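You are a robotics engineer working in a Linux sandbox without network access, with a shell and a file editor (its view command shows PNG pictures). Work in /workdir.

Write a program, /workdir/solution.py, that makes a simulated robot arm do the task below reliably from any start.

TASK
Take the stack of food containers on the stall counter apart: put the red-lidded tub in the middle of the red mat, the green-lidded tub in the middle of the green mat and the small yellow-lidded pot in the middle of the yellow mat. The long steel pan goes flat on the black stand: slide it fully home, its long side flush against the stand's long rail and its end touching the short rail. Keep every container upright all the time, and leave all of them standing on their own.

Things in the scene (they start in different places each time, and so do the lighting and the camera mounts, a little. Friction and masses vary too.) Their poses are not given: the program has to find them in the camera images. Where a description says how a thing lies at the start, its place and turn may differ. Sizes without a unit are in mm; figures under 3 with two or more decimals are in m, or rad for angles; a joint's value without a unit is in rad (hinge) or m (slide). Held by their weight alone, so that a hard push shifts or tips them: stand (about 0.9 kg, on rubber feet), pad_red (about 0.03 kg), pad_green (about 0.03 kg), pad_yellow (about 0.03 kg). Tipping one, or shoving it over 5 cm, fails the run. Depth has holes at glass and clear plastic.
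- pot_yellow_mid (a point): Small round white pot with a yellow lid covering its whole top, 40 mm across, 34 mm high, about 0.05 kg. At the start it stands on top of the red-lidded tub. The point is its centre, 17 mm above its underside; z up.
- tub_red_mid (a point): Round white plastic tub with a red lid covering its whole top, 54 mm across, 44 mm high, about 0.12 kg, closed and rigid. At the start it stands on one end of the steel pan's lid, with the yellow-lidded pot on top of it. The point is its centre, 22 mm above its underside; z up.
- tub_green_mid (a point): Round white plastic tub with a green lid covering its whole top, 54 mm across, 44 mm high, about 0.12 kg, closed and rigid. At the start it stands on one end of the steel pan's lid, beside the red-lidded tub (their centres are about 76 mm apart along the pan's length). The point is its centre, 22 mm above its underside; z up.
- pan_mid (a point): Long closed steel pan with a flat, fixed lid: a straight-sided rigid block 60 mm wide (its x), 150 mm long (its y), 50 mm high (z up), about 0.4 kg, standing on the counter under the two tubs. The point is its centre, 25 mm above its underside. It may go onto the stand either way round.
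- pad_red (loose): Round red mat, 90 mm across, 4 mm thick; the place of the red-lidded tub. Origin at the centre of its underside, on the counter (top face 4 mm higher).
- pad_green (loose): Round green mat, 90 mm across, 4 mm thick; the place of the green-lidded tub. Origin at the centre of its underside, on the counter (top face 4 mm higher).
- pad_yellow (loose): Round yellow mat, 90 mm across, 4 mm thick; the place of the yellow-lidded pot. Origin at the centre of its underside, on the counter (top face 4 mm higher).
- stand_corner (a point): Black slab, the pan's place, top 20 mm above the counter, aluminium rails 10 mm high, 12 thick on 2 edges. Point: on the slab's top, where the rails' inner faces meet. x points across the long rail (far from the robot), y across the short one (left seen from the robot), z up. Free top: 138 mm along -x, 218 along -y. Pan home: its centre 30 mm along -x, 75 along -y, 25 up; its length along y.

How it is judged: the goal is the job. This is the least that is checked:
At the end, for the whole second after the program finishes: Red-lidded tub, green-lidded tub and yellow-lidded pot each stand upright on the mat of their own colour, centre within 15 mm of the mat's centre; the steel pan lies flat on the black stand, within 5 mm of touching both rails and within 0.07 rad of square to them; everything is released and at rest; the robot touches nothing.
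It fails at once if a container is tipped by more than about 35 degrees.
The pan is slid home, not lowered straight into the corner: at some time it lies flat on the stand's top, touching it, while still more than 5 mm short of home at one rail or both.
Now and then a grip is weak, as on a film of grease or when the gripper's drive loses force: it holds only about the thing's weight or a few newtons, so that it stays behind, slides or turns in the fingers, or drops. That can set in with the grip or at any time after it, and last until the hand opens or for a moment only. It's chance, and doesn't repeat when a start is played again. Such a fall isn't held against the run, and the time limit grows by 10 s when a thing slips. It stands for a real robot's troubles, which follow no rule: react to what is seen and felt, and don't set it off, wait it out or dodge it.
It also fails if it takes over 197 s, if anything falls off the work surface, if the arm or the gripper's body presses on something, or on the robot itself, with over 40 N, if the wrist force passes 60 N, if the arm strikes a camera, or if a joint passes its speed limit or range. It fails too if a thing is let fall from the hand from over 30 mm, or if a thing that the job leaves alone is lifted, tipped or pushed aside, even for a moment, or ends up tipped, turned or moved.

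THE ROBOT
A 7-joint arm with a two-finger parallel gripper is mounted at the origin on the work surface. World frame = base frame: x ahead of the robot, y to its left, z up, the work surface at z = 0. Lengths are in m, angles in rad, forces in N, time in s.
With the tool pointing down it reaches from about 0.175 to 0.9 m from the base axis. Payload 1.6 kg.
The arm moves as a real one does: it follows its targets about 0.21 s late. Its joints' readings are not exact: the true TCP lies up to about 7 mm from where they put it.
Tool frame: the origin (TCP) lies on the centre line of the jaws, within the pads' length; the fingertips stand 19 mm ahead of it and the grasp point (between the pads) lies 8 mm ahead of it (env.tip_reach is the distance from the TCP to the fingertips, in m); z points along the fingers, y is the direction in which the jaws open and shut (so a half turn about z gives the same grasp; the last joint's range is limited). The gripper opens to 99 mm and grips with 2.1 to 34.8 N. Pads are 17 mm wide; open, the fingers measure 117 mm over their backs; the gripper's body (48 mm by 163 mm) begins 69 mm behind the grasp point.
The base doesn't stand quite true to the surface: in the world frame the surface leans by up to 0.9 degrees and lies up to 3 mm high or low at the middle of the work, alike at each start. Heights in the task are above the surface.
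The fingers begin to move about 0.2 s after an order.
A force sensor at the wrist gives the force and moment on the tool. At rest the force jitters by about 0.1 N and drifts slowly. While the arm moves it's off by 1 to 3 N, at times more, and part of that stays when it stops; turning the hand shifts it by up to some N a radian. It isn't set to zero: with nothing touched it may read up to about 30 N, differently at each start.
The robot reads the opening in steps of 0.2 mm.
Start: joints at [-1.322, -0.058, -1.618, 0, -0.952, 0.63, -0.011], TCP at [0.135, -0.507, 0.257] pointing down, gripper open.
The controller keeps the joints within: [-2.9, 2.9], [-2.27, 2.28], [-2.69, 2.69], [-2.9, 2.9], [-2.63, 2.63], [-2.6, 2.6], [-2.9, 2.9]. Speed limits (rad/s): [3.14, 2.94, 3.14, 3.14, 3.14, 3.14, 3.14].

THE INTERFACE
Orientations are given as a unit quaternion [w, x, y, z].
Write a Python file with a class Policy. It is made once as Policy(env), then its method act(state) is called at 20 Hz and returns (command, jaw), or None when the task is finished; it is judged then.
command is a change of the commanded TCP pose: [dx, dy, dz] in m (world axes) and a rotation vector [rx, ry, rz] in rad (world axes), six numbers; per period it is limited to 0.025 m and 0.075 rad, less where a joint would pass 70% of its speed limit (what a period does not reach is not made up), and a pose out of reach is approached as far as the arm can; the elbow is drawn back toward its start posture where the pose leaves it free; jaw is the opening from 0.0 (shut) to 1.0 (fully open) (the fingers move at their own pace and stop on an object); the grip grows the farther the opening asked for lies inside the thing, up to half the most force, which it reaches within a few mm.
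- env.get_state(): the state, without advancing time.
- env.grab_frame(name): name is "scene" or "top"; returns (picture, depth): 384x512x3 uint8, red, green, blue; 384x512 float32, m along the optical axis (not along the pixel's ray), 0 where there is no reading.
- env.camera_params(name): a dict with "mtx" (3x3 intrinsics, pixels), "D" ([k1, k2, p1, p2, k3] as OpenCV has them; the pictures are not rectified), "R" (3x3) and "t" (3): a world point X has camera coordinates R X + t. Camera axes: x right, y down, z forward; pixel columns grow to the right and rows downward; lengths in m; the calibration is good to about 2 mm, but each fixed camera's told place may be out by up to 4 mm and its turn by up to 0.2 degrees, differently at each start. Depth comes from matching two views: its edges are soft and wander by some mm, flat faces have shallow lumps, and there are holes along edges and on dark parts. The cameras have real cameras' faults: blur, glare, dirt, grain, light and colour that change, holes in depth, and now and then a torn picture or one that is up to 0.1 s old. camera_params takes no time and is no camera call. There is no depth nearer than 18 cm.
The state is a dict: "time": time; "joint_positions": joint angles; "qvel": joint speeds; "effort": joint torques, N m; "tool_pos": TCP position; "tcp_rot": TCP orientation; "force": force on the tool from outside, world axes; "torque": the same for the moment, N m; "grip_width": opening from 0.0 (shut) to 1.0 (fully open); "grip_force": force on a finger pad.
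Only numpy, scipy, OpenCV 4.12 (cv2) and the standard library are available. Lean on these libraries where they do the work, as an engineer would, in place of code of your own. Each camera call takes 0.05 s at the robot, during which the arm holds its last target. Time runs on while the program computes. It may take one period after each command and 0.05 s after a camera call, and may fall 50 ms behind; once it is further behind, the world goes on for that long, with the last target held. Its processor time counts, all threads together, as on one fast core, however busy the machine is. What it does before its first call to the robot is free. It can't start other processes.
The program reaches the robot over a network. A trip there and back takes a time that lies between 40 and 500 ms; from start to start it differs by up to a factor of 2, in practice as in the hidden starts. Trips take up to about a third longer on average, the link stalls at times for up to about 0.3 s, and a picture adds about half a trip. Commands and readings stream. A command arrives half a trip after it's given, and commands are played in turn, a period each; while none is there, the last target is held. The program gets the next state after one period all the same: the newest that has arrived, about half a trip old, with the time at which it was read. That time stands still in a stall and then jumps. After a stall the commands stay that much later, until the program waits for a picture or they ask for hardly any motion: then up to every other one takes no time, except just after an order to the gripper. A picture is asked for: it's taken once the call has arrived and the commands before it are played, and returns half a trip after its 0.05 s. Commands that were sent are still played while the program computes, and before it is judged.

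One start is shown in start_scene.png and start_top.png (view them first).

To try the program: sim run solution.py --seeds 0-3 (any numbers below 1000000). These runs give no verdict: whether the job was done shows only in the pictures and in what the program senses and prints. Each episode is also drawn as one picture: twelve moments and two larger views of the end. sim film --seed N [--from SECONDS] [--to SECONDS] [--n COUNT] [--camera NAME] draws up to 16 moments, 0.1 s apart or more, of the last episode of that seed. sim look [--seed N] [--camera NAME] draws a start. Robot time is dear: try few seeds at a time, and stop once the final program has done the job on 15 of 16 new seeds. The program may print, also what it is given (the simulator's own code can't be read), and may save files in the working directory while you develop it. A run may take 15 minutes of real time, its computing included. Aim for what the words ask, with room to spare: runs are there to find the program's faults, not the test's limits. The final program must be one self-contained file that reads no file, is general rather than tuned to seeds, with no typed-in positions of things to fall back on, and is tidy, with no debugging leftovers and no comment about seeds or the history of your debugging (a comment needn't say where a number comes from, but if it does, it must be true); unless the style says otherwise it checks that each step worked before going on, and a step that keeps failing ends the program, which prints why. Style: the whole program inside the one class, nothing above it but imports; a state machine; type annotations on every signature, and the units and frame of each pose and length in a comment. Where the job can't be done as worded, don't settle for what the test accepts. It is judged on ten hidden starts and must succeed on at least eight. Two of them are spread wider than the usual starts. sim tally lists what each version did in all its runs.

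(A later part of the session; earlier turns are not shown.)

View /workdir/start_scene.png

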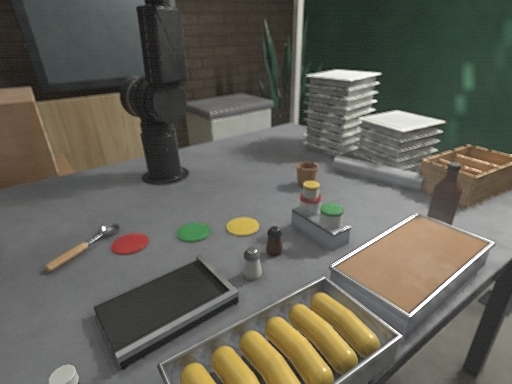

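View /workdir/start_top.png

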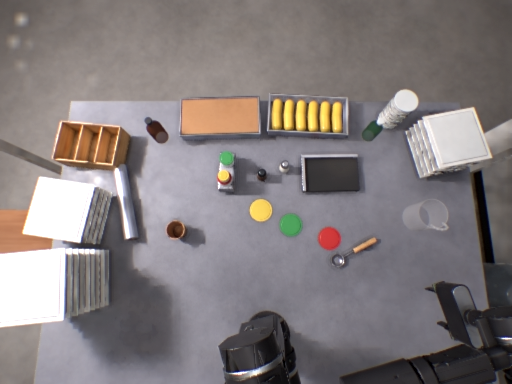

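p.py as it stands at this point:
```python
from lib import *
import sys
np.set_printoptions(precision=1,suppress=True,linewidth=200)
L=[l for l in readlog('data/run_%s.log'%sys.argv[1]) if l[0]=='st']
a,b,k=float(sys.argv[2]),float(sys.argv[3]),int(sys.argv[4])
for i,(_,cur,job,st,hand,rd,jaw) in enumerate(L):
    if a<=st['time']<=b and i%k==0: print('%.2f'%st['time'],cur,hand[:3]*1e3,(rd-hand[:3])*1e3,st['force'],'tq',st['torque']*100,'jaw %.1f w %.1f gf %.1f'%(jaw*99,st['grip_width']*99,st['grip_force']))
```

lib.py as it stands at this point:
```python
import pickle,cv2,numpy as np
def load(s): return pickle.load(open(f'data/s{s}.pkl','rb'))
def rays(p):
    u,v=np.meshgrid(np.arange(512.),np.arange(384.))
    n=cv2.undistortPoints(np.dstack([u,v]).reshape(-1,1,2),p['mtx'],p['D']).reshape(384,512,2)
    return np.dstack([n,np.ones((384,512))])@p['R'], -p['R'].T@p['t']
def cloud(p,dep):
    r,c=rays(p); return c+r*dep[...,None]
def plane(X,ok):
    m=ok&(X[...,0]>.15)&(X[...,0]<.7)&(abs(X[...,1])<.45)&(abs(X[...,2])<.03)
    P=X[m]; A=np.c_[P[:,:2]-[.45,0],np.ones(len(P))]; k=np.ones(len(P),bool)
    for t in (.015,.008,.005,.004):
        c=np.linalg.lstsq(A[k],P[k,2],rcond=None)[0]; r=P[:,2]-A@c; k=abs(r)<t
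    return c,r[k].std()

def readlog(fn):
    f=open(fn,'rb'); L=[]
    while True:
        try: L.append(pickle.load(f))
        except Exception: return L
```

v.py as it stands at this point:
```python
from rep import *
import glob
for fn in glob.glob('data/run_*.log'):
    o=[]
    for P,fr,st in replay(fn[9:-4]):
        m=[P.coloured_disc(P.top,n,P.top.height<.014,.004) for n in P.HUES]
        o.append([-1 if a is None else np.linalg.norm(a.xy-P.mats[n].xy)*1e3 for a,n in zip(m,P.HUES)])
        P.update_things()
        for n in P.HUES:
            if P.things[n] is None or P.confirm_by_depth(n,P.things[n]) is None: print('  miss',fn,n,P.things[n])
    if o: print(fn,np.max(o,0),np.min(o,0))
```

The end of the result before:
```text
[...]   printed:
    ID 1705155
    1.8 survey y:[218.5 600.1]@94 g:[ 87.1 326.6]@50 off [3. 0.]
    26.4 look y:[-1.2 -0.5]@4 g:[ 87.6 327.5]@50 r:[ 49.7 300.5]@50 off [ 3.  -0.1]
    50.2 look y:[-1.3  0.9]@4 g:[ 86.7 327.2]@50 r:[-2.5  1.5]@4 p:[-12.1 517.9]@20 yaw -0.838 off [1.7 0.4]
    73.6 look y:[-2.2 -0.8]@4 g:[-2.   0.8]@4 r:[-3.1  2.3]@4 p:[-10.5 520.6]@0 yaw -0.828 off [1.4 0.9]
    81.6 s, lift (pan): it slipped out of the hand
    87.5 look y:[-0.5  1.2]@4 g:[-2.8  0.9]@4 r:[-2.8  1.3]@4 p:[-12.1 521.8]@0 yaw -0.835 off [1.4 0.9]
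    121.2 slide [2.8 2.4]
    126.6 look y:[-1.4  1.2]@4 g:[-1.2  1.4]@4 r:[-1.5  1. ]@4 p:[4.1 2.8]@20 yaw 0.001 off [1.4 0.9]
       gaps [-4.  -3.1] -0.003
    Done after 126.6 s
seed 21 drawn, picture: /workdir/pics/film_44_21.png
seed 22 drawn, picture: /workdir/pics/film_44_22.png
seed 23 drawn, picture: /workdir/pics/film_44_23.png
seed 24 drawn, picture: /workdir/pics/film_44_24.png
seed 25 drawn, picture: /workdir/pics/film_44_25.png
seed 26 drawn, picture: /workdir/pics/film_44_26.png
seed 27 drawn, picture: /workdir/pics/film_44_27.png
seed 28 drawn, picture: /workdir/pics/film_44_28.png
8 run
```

```bash
cd /workdir; python3 p.py 1698111 6.5 20.6 6 | cut -c1-150; echo; python3 p.py 1716110 6.5 20.4 6| cut -c1-150; sim film --seed 25 --from 7 --to 22 --n 12
```

```text
6.51 grasp [624.2 136.1 104. ] [-0.2 -0.5  4.7] [-3.5  3.5 -0.6] tq [ -5.3  -7.8 -14.1] jaw 80.0 w 79.9 gf 0.0
6.81 grasp [624.2 136.1 104. ] [ 0.2 -0.4  1.1] [-3.8  3.6 -0.2] tq [ -6.5  -8.9 -15.5] jaw 68.0 w 79.9 gf 0.0
7.09 grasp [624.2 136.1 104. ] [ 0.3 -0.3  0.9] [-3.9  3.5 -0.4] tq [ -6.4  -8.2 -14.6] jaw 50.0 w 79.7 gf 0.0
7.34 grasp [624.2 136.1 104. ] [ 0.3 -0.3  0.7] [-3.6  3.5 -0.3] tq [ -6.2  -6.9 -15.2] jaw 32.0 w 66.0 gf 0.0
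7.69 grasp [624.2 136.1 104. ] [ 0.  -0.4  0.6] [-3.7  3.4 -0.1] tq [ -7.8  -5.8 -15.7] jaw 32.0 w 45.5 gf 0.1
8.01 grasp [624.2 136.1 104. ] [ 0.  -0.4  0.5] [-3.6  3.7  0.1] tq [ -6.8  -5.2 -14.2] jaw 32.0 w 39.6 gf 17.4
8.32 lift [624.2 136.1 118.5] [ -0.1  -0.4 -14. ] [-3.8  3.4  0.5] tq [ -9.3  -5.3 -15.4] jaw 32.0 w 39.6 gf 8.2
8.62 lift [624.2 136.1 137.6] [ -0.1  -0.4 -32.6] [-3.5  3.4 -1.3] tq [ -5.6  -9.2 -14.3] jaw 32.0 w 39.6 gf 8.2
8.87 lift [624.2 136.1 137.6] [  0.1  -0.4 -17. ] [-3.8  3.7 -1.4] tq [ -5.7  -7.3 -14.6] jaw 32.0 w 39.6 gf 8.2
9.21 carry [620.3 128.7 137.6] [4.3 7.  0.2] [-3.6  3.8 -1.1] tq [ -6.7  -7.  -14.6] jaw 32.0 w 39.6 gf 8.2
9.50 carry [602.   94.5 137.6] [22.  41.   0.4] [-3.3  3.7 -0.8] tq [ -4.8  -8.4 -14.4] jaw 32.0 w 39.6 gf 8.2
9.78 carry [573.4  41.1 137.6] [42.5 79.4  0.3] [-3.5  3.9 -0.9] tq [ -3.2  -8.6 -15.7] jaw 32.0 w 39.6 gf 8.2
10.08 carry [539.7 -21.9 137.6] [ 55.3 102.2   1. ] [-3.2  3.9 -1.1] tq [ -7.9  -8.8 -14.5] jaw 32.0 w 39.6 gf 8.2
10.40 carry [505.9 -84.9 137.6] [ 74.2 136.7   0.2] [-3.   4.6 -0.9] tq [ -0.7 -11.  -15.2] jaw 32.0 w 39.6 gf 8.2
10.68 carry [ 477.3 -138.3  137.6] [ 73.4 136.1   0.7] [-3.5  3.5  0. ] tq [ -6.   -7.5 -14.4] jaw 32.0 w 39.6 gf 8.2
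11.01 carry [ 459.  -172.5  137.6] [ 55.  101.7   0.9] [-4.2  4.  -1. ] tq [ -6.3  -7.9 -15.3] jaw 32.0 w 39.6 gf 8.2
11.29 carry [ 455.1 -179.8  137.6] [30.3 55.8  0.9] [-3.5  2.9 -1.5] tq [ -7.2  -7.5 -14.5] jaw 32.0 w 39.6 gf 8.2
11.59 carry [ 455.1 -179.8  116.7] [ 8.6 15.6 21.7] [-3.8  4.  -0.9] tq [ -7.9  -6.4 -14.1] jaw 32.0 w 39.6 gf 8.2
11.89 carry [ 455.1 -179.8   75. ] [ 0.8  0.9 62.9] [-3.7  3.4 -0.9] tq [ -7.3  -7.6 -14.9] jaw 32.0 w 39.6 gf 8.2
12.22 carry [ 455.1 -179.8   43.7] [ 0.4 -0.1 73. ] [-3.8  3.7 -0.6] tq [ -6.6  -7.5 -14.2] jaw 32.0 w 39.6 gf 8.2
12.52 carry [ 455.1 -179.8   41. ] [-0.1 -0.2 36. ] [-3.9  3.4 -0.9] tq [ -6.5  -6.5 -14.2] jaw 32.0 w 39.6 gf 8.2
12.82 carry [ 455.1 -179.8   41. ] [-0.5 -0.2  5.4] [-3.3  4.  -1.2] tq [ -7.   -8.1 -14.4] jaw 32.0 w 39.6 gf 8.2
13.05 set_down [ 455.1 -179.8   41. ] [ 0.4 -0.6  1.6] [-3.7  3.5 -0.8] tq [ -6.5  -7.7 -14. ] jaw 32.0 w 39.6 gf 8.2
13.41 set_down [ 455.1 -179.8   39.2] [ 0.3 -0.5  2.8] [-3.7  3.7 -0.8] tq [ -5.6  -7.4 -13.8] jaw 32.0 w 39.6 gf 8.2
13.69 set_down [ 455.1 -179.8   37.2] [ 0.2 -0.5  4.4] [-3.4  3.6 -0.7] tq [ -6.3  -6.9 -14.5] jaw 32.0 w 39.6 gf 8.2
14.01 set_down [ 455.1 -179.8   34.4] [-0.1 -0.4  4.1] [-3.5  3.5 -0.9] tq [ -5.6  -7.8 -14.1] jaw 32.0 w 39.6 gf 8.2
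14.29 set_down [ 455.1 -179.8   32.8] [ 0.2 -0.5  4.4] [-3.7  3.5 -0.7] tq [ -6.   -7.7 -14.9] jaw 32.0 w 39.6 gf 8.2
14.55 set_down [ 455.1 -179.8   30.5] [ 0.1 -0.4  4.4] [-3.7  3.6 -0.7] tq [ -6.4  -7.7 -15. ] jaw 32.0 w 39.6 gf 8.2
14.91 set_down [ 455.1 -179.8   28. ] [ 0.1 -0.5  4.4] [-3.8  3.6 -0.6] tq [ -6.1  -8.4 -14.7] jaw 32.0 w 39.6 gf 8.2
15.22 set_down [ 455.1 -179.8   25.6] [ 0.1 -0.4  4.4] [-3.7  3.5 -0.9] tq [ -5.5  -7.5 -15.1] jaw 32.0 w 39.6 gf 8.2
15.52 set_down [ 455.1 -179.8   23.3] [ 0.1 -0.4  4.4] [-3.5  3.5 -0.9] tq [ -6.1  -6.6 -14.4] jaw 32.0 w 39.6 gf 8.2
15.82 set_down [ 455.1 -179.8   21.2] [ 0.1 -0.4  4.4] [-3.6  3.6 -0.7] tq [ -6.9  -7.5 -14.9] jaw 32.0 w 39.6 gf 8.2
16.10 set_down [ 455.1 -179.8   18.9] [ 0.1 -0.4  4.4] [-3.4  3.6 -0.9] tq [ -6.5  -6.7 -14.5] jaw 32.0 w 39.6 gf 8.2
16.38 set_down [ 455.1 -179.8   17. ] [ 0.1 -0.4  4.4] [-3.4  3.5 -0.9] tq [ -5.4  -7.9 -13.4] jaw 32.0 w 39.6 gf 8.2
16.71 set_down [ 455.1 -179.8   15.9] [ 0.1 -0.4  3. ] [-3.7  3.4 -0.9] tq [ -6.7  -8.2 -14.2] jaw 32.0 w 39.6 gf 8.2
17.02 set_down [ 455.1 -179.8   14.6] [ 0.  -0.4  2.3] [-3.7  3.8 -0.7] tq [ -6.4  -7.7 -15. ] jaw 32.0 w 39.6 gf 8.2
17.31 set_down [ 455.1 -179.8   13.6] [ 0.2 -0.5  2.7] [-3.5  3.7 -0.7] tq [ -6.8  -7.5 -14. ] jaw 32.0 w 39.6 gf 8.2
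17.60 set_down [ 455.1 -179.8   12.4] [ 0.3 -0.5  2.6] [-3.6  3.6  0.3] tq [ -6.6  -8.1 -14.5] jaw 32.0 w 39.6 gf 8.2
17.90 set_down [ 455.1 -179.8   11.3] [ 0.2 -0.4  2.7] [-3.5  3.7  0.2] tq [ -3.8 -11.6 -14. ] jaw 32.0 w 39.6 gf 8.2
18.22 set_down [ 455.1 -179.8    9.9] [ 0.1 -0.4  2.7] [-3.4  3.6  0.5] tq [ -4.6 -12.  -14.1] jaw 32.0 w 39.8 gf 8.2
18.51 set_down [ 455.1 -179.8    8.7] [ 0.1 -0.4  2.7] [-3.4  3.6  0.5] tq [ -3.4 -11.5 -14.8] jaw 32.0 w 39.8 gf 8.2
18.82 set_down [ 455.1 -179.8    7.6] [ 0.1 -0.4  2.6] [-3.1  3.6  0.6] tq [ -3.7 -11.1 -15.4] jaw 32.0 w 39.8 gf 8.2
19.09 set_down [ 455.1 -179.8    6.4] [ 0.1 -0.4  2.7] [-3.4  3.6  0.3] tq [ -4.  -11.2 -14.4] jaw 32.0 w 39.8 gf 8.2
19.42 set_down [ 455.1 -179.8    5. ] [ 0.1 -0.4  2.7] [-3.2  3.8  0.4] tq [ -5.2 -10.1 -13.8] jaw 32.0 w 39.8 gf 8.2
19.72 set_down [ 455.1 -179.8    3.8] [ 0.1 -0.4  2.7] [-3.1  3.6  0.6] tq [ -5.  -10.8 -15.3] jaw 32.0 w 39.8 gf 8.2
20.01 release [ 455.1 -179.8    5.2] [ 0.1 -0.4  0.8] [-4.6  5.  10.9] tq [  8.5  32.4 -16.6] jaw 64.0 w 39.6 gf 17.4
20.25 release [ 455.1 -179.8    5.2] [ 0.1 -0.4  0.8] [-5.8  5.6 14.2] tq [ 17.7  54.4 -17.6] jaw 64.0 w 39.6 gf 17.4

6.77 grasp [632.3 329.5 104. ] [-0.  -0.5 18.3] [-0.2 -4.6  0.4] tq [12.8  1.7  0.6] jaw 80.0 w 79.9 gf 0.0
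7.08 grasp [632.3 329.5 104. ] [-0.2 -0.5  2.6] [ 0.4 -4.7  0.2] tq [12.1  0.3  1. ] jaw 80.0 w 79.9 gf 0.0
7.22 grasp [632.3 329.5 104. ] [ 0.1 -0.4  1.1] [ 0.8 -4.6  0.7] tq [13.1  1.4  0.6] jaw 65.0 w 79.9 gf 0.0
7.67 grasp [632.3 329.5 104. ] [ 0.3 -0.3  0.8] [ 0.5 -4.4  0.5] tq [13.2  1.8 -0.3] jaw 47.0 w 79.9 gf 0.0
7.97 grasp [632.3 329.5 104. ] [ 0.2 -0.3  0.6] [ 0.5 -4.5  0.7] tq [12.7  1.2 -0.4] jaw 32.0 w 66.6 gf 0.0
8.26 grasp [632.3 329.5 104. ] [-0.  -0.4  0.5] [ 0.6 -4.5  0.7] tq [12.8  0.8  0.1] jaw 32.0 w 49.0 gf 0.0
8.57 grasp [632.3 329.5 104. ] [-0.1 -0.5  0.4] [ 0.6 -4.3  0.7] tq [13.3  2.3  0.1] jaw 32.0 w 39.6 gf 17.4
8.82 lift [632.3 329.5 113.6] [-0.  -0.5 -9.1] [ 0.6 -4.5  0.3] tq [ 9.6  2.2 -0.3] jaw 32.0 w 39.6 gf 11.8
9.18 lift [632.3 329.5 138.3] [  0.   -0.4 -33.3] [ 0.7 -4.5 -0.2] tq [12.1  0.1 -0.2] jaw 32.0 w 39.6 gf 11.7
9.47 lift [632.3 329.5 141. ] [  0.3  -0.3 -17. ] [ 0.6 -4.4 -0.3] tq [13.2  1.1 -0.3] jaw 32.0 w 39.6 gf 11.7
9.76 carry [631.2 327.1 141. ] [ 1.7  2.3 -0.2] [ 0.5 -4.6 -0.1] tq [12.9  1.6  0.2] jaw 32.0 w 39.6 gf 11.7
10.07 carry [617.2 295.4 141. ] [15.1 33.7  0.2] [ 0.6 -4.5 -0.5] tq [12.3  0.9 -0.1] jaw 32.0 w 39.6 gf 11.7
10.36 carry [592.  238.6 141. ] [34.5 78.5  0.3] [ 0.9 -4.2 -0.2] tq [14.5  1.9  0.8] jaw 32.0 w 39.6 gf 11.7
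10.68 carry [562.4 171.7 141. ] [ 45.9 103.1   0.8] [ 0.5 -4.1  0. ] tq [13.4  0.7  0.3] jaw 32.0 w 39.6 gf 11.7
10.96 carry [535.  109.9 141. ] [ 47.8 107.3   1.4] [ 0.9 -4.4  0. ] tq [12.8  0.6  0.3] jaw 32.0 w 39.6 gf 11.7
11.22 carry [516.5  68.2 141. ] [40.3 90.2  1.7] [ 1.6 -4.9 -0.1] tq [11.1  3.1  0.6] jaw 32.0 w 39.6 gf 11.7
11.57 carry [512.4  58.9 141. ] [16.2 35.7  1.6] [ 0.5 -5.5  0.1] tq [11.3  2.8  0.6] jaw 32.0 w 39.6 gf 11.7
11.87 carry [512.4  58.9 119.4] [ 2.4  4.4 22.5] [ 0.3 -4.7  0.2] tq [9.9 2.7 0.9] jaw 32.0 w 39.6 gf 11.7
12.18 carry [512.4  58.9  76.2] [ 0.6  0.3 57.8] [ 0.7 -4.4  0.2] tq [12.8  1.1  0.3] jaw 32.0 w 39.6 gf 11.7
12.47 carry [512.4  58.9  43.8] [ 0.  -0.2 56.1] [ 0.5 -4.6  0.1] tq [13.2  1.4  0.5] jaw 32.0 w 39.6 gf 11.7
12.72 carry [512.4  58.9  41. ] [-0.4 -0.4 24.4] [ 0.7 -4.8 -0.1] tq [13.2  1.5  0.5] jaw 32.0 w 39.6 gf 11.7
13.07 set_down [512.4  58.9  41. ] [-0.1 -0.4  1.7] [ 0.3 -4.5 -0.2] tq [13.7  1.9  0.5] jaw 32.0 w 39.6 gf 11.7
13.38 set_down [512.4  58.9  41. ] [ 0.5 -0.4  1.3] [ 0.5 -4.8 -0.2] tq [13.2  1.9 -0.1] jaw 32.0 w 39.6 gf 11.7
13.65 set_down [512.4  58.9  37.4] [ 0.2 -0.4  4.4] [ 0.4 -4.6 -0. ] tq [13.5  1.1  1. ] jaw 32.0 w 39.6 gf 11.7
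13.97 set_down [512.4  58.9  35.7] [ 0.1 -0.4  4.4] [ 0.4 -4.6 -0.1] tq [12.6  1.   0.1] jaw 32.0 w 39.6 gf 11.7
14.26 set_down [512.4  58.9  33.4] [ 0.1 -0.4  4.4] [ 0.7 -4.4 -0.1] tq [11.1  2.2 -0.2] jaw 32.0 w 39.6 gf 11.7
14.54 set_down [512.4  58.9  30.9] [ 0.1 -0.4  4.3] [ 0.5 -4.7  0.1] tq [11.9  1.4  0.1] jaw 32.0 w 39.6 gf 11.7
14.83 set_down [512.4  58.9  29. ] [ 0.2 -0.4  4.4] [ 0.7 -4.6 -0.1] tq [13.2  0.8  0.6] jaw 32.0 w 39.6 gf 11.7
15.17 set_down [512.4  58.9  26.3] [ 0.  -0.4  4.1] [ 0.6 -4.5 -0.1] tq [12.7  1.5  0.7] jaw 32.0 w 39.6 gf 11.7
15.47 set_down [512.4  58.9  24.2] [ 0.1 -0.4  4.4] [ 0.7 -4.7  0.1] tq [12.7  1.9 -0.3] jaw 32.0 w 39.6 gf 11.7
15.78 set_down [512.4  58.9  21.6] [ 0.  -0.4  4.4] [ 0.5 -4.7  0.1] tq [13.2  1.5  0.7] jaw 32.0 w 39.6 gf 11.7
16.03 set_down [512.4  58.9  19.8] [ 0.1 -0.4  4.4] [ 0.4 -4.4 -0.2] tq [12.7  0.7 -0.5] jaw 32.0 w 39.6 gf 11.7
16.35 set_down [512.4  58.9  17.3] [ 0.1 -0.4  4.4] [ 0.4 -4.6 -0.1] tq [12.8  0.8  0.2] jaw 32.0 w 39.6 gf 11.7
16.68 set_down [512.4  58.9  16. ] [ 0.  -0.4  2.9] [ 0.5 -4.7  0. ] tq [13.8  1.8  0.6] jaw 32.0 w 39.6 gf 11.7
16.94 set_down [512.4  58.9  14.5] [ 0.1 -0.4  2.6] [ 0.5 -4.7 -0.2] tq [13.3  0.8  0.1] jaw 32.0 w 39.6 gf 11.7
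17.26 set_down [512.4  58.9  13.5] [ 0.2 -0.4  2.7] [ 0.6 -4.6  0. ] tq [12.6  1.2  0.2] jaw 32.0 w 39.6 gf 11.7
17.57 set_down [512.4  58.9  12. ] [ 0.1 -0.4  2.7] [ 0.5 -4.7  0. ] tq [12.4 -0.1  0.4] jaw 32.0 w 39.6 gf 11.7
17.83 set_down [512.4  58.9  11.3] [ 0.3 -0.4  2.7] [ 0.5 -4.5  1.6] tq [16.   5.5 -0.4] jaw 32.0 w 39.6 gf 11.7
18.16 set_down [512.4  58.9   9.8] [ 0.3 -0.4  2.7] [ 0.6 -4.6  1.6] tq [10.9 -0.3 -0.1] jaw 32.0 w 39.6 gf 11.7
18.41 set_down [512.4  58.9   8.9] [ 0.1 -0.4  2.7] [ 0.5 -5.2  1.6] tq [ 6.3 -1.2  0.6] jaw 32.0 w 39.6 gf 11.7
18.75 set_down [512.4  58.9   7.5] [ 0.1 -0.4  2.7] [ 0.6 -5.3  1.6] tq [ 2.4  1.  -0.1] jaw 32.0 w 39.6 gf 11.7
19.07 set_down [512.4  58.9   6.3] [ 0.1 -0.4  2.7] [ 0.6 -5.2  1.8] tq [ 2.8 -0.9 -0.7] jaw 32.0 w 39.6 gf 11.7
19.34 set_down [512.4  58.9   5.1] [ 0.1 -0.4  2.7] [ 0.6 -5.3  1.8] tq [2.6 0.9 0.5] jaw 32.0 w 39.6 gf 11.7
19.65 set_down [512.4  58.9   4. ] [ 0.1 -0.4  2.5] [ 0.3 -5.   3.3] tq [-2.4  2.8 -0.2] jaw 32.0 w 39.6 gf 12.4
19.96 release [512.4  58.9   5.5] [ 0.9 -0.3  0.8] [-0.2 -4.5 11.8] tq [-3.2 14.5 -1. ] jaw 64.0 w 39.8 gf 12.4
20.27 release [512.4  58.9   5.5] [ 1.3 -0.2  0.9] [ 0.3 -2.6  7.3] tq [31.6  5.   0.4] jaw 64.0 w 50.5 gf 3.5
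picture: /workdir/pics/part_0_25.png
```

```bash
cd /workdir; cat > v.py <<'E'
from lib import *
import glob,itertools
for fn in glob.glob('data/run_*.log'):
    L=[l for l in readlog(fn) if l[0]=='st']
    f=lambda l: l[1] in('lift','carry','set_down','slide') and l[6]*.099<{'yellow':.035,'red':.05,'green':.05,'pan':.055}[l[2]] and l[3]['grip_force']<16.8
    for k,g in itertools.groupby(L,f):
        if k:
            g=list(g); gf=[l[3]['grip_force'] for l in g]
            print(fn[9:-4],g[0][2],g[0][1],'%.1f-%.1f'%(g[0][3]['time'],g[-1][3]['time']),g[-1][1],'h %.0f'%(g[0][5][2]*1e3),'gf med %.1f min %.1f'%(np.median(gf),min(gf)))
E
python3 v.py
```

View /workdir/pics/film_44_25.png

```text
1745799 yellow lift 10.0-10.3 lift h 105 gf med 3.6 min 3.6
1705155 pan lift 81.5-81.5 lift h 45 gf med 0.0 min 0.0
1708585 green lift 57.9-58.2 lift h 66 gf med 9.3 min 9.3
1654701 yellow carry 10.2-10.2 carry h 138 gf med 6.9 min 4.0
1725240 yellow carry 11.9-20.0 set_down h 130 gf med 14.6 min 14.6
1708204 green lift 57.2-57.5 lift h 66 gf med 11.2 min 11.2
1716110 yellow lift 8.7-19.7 set_down h 104 gf med 11.7 min 11.7
1698111 yellow lift 8.1-19.8 set_down h 105 gf med 8.2 min 8.2
```

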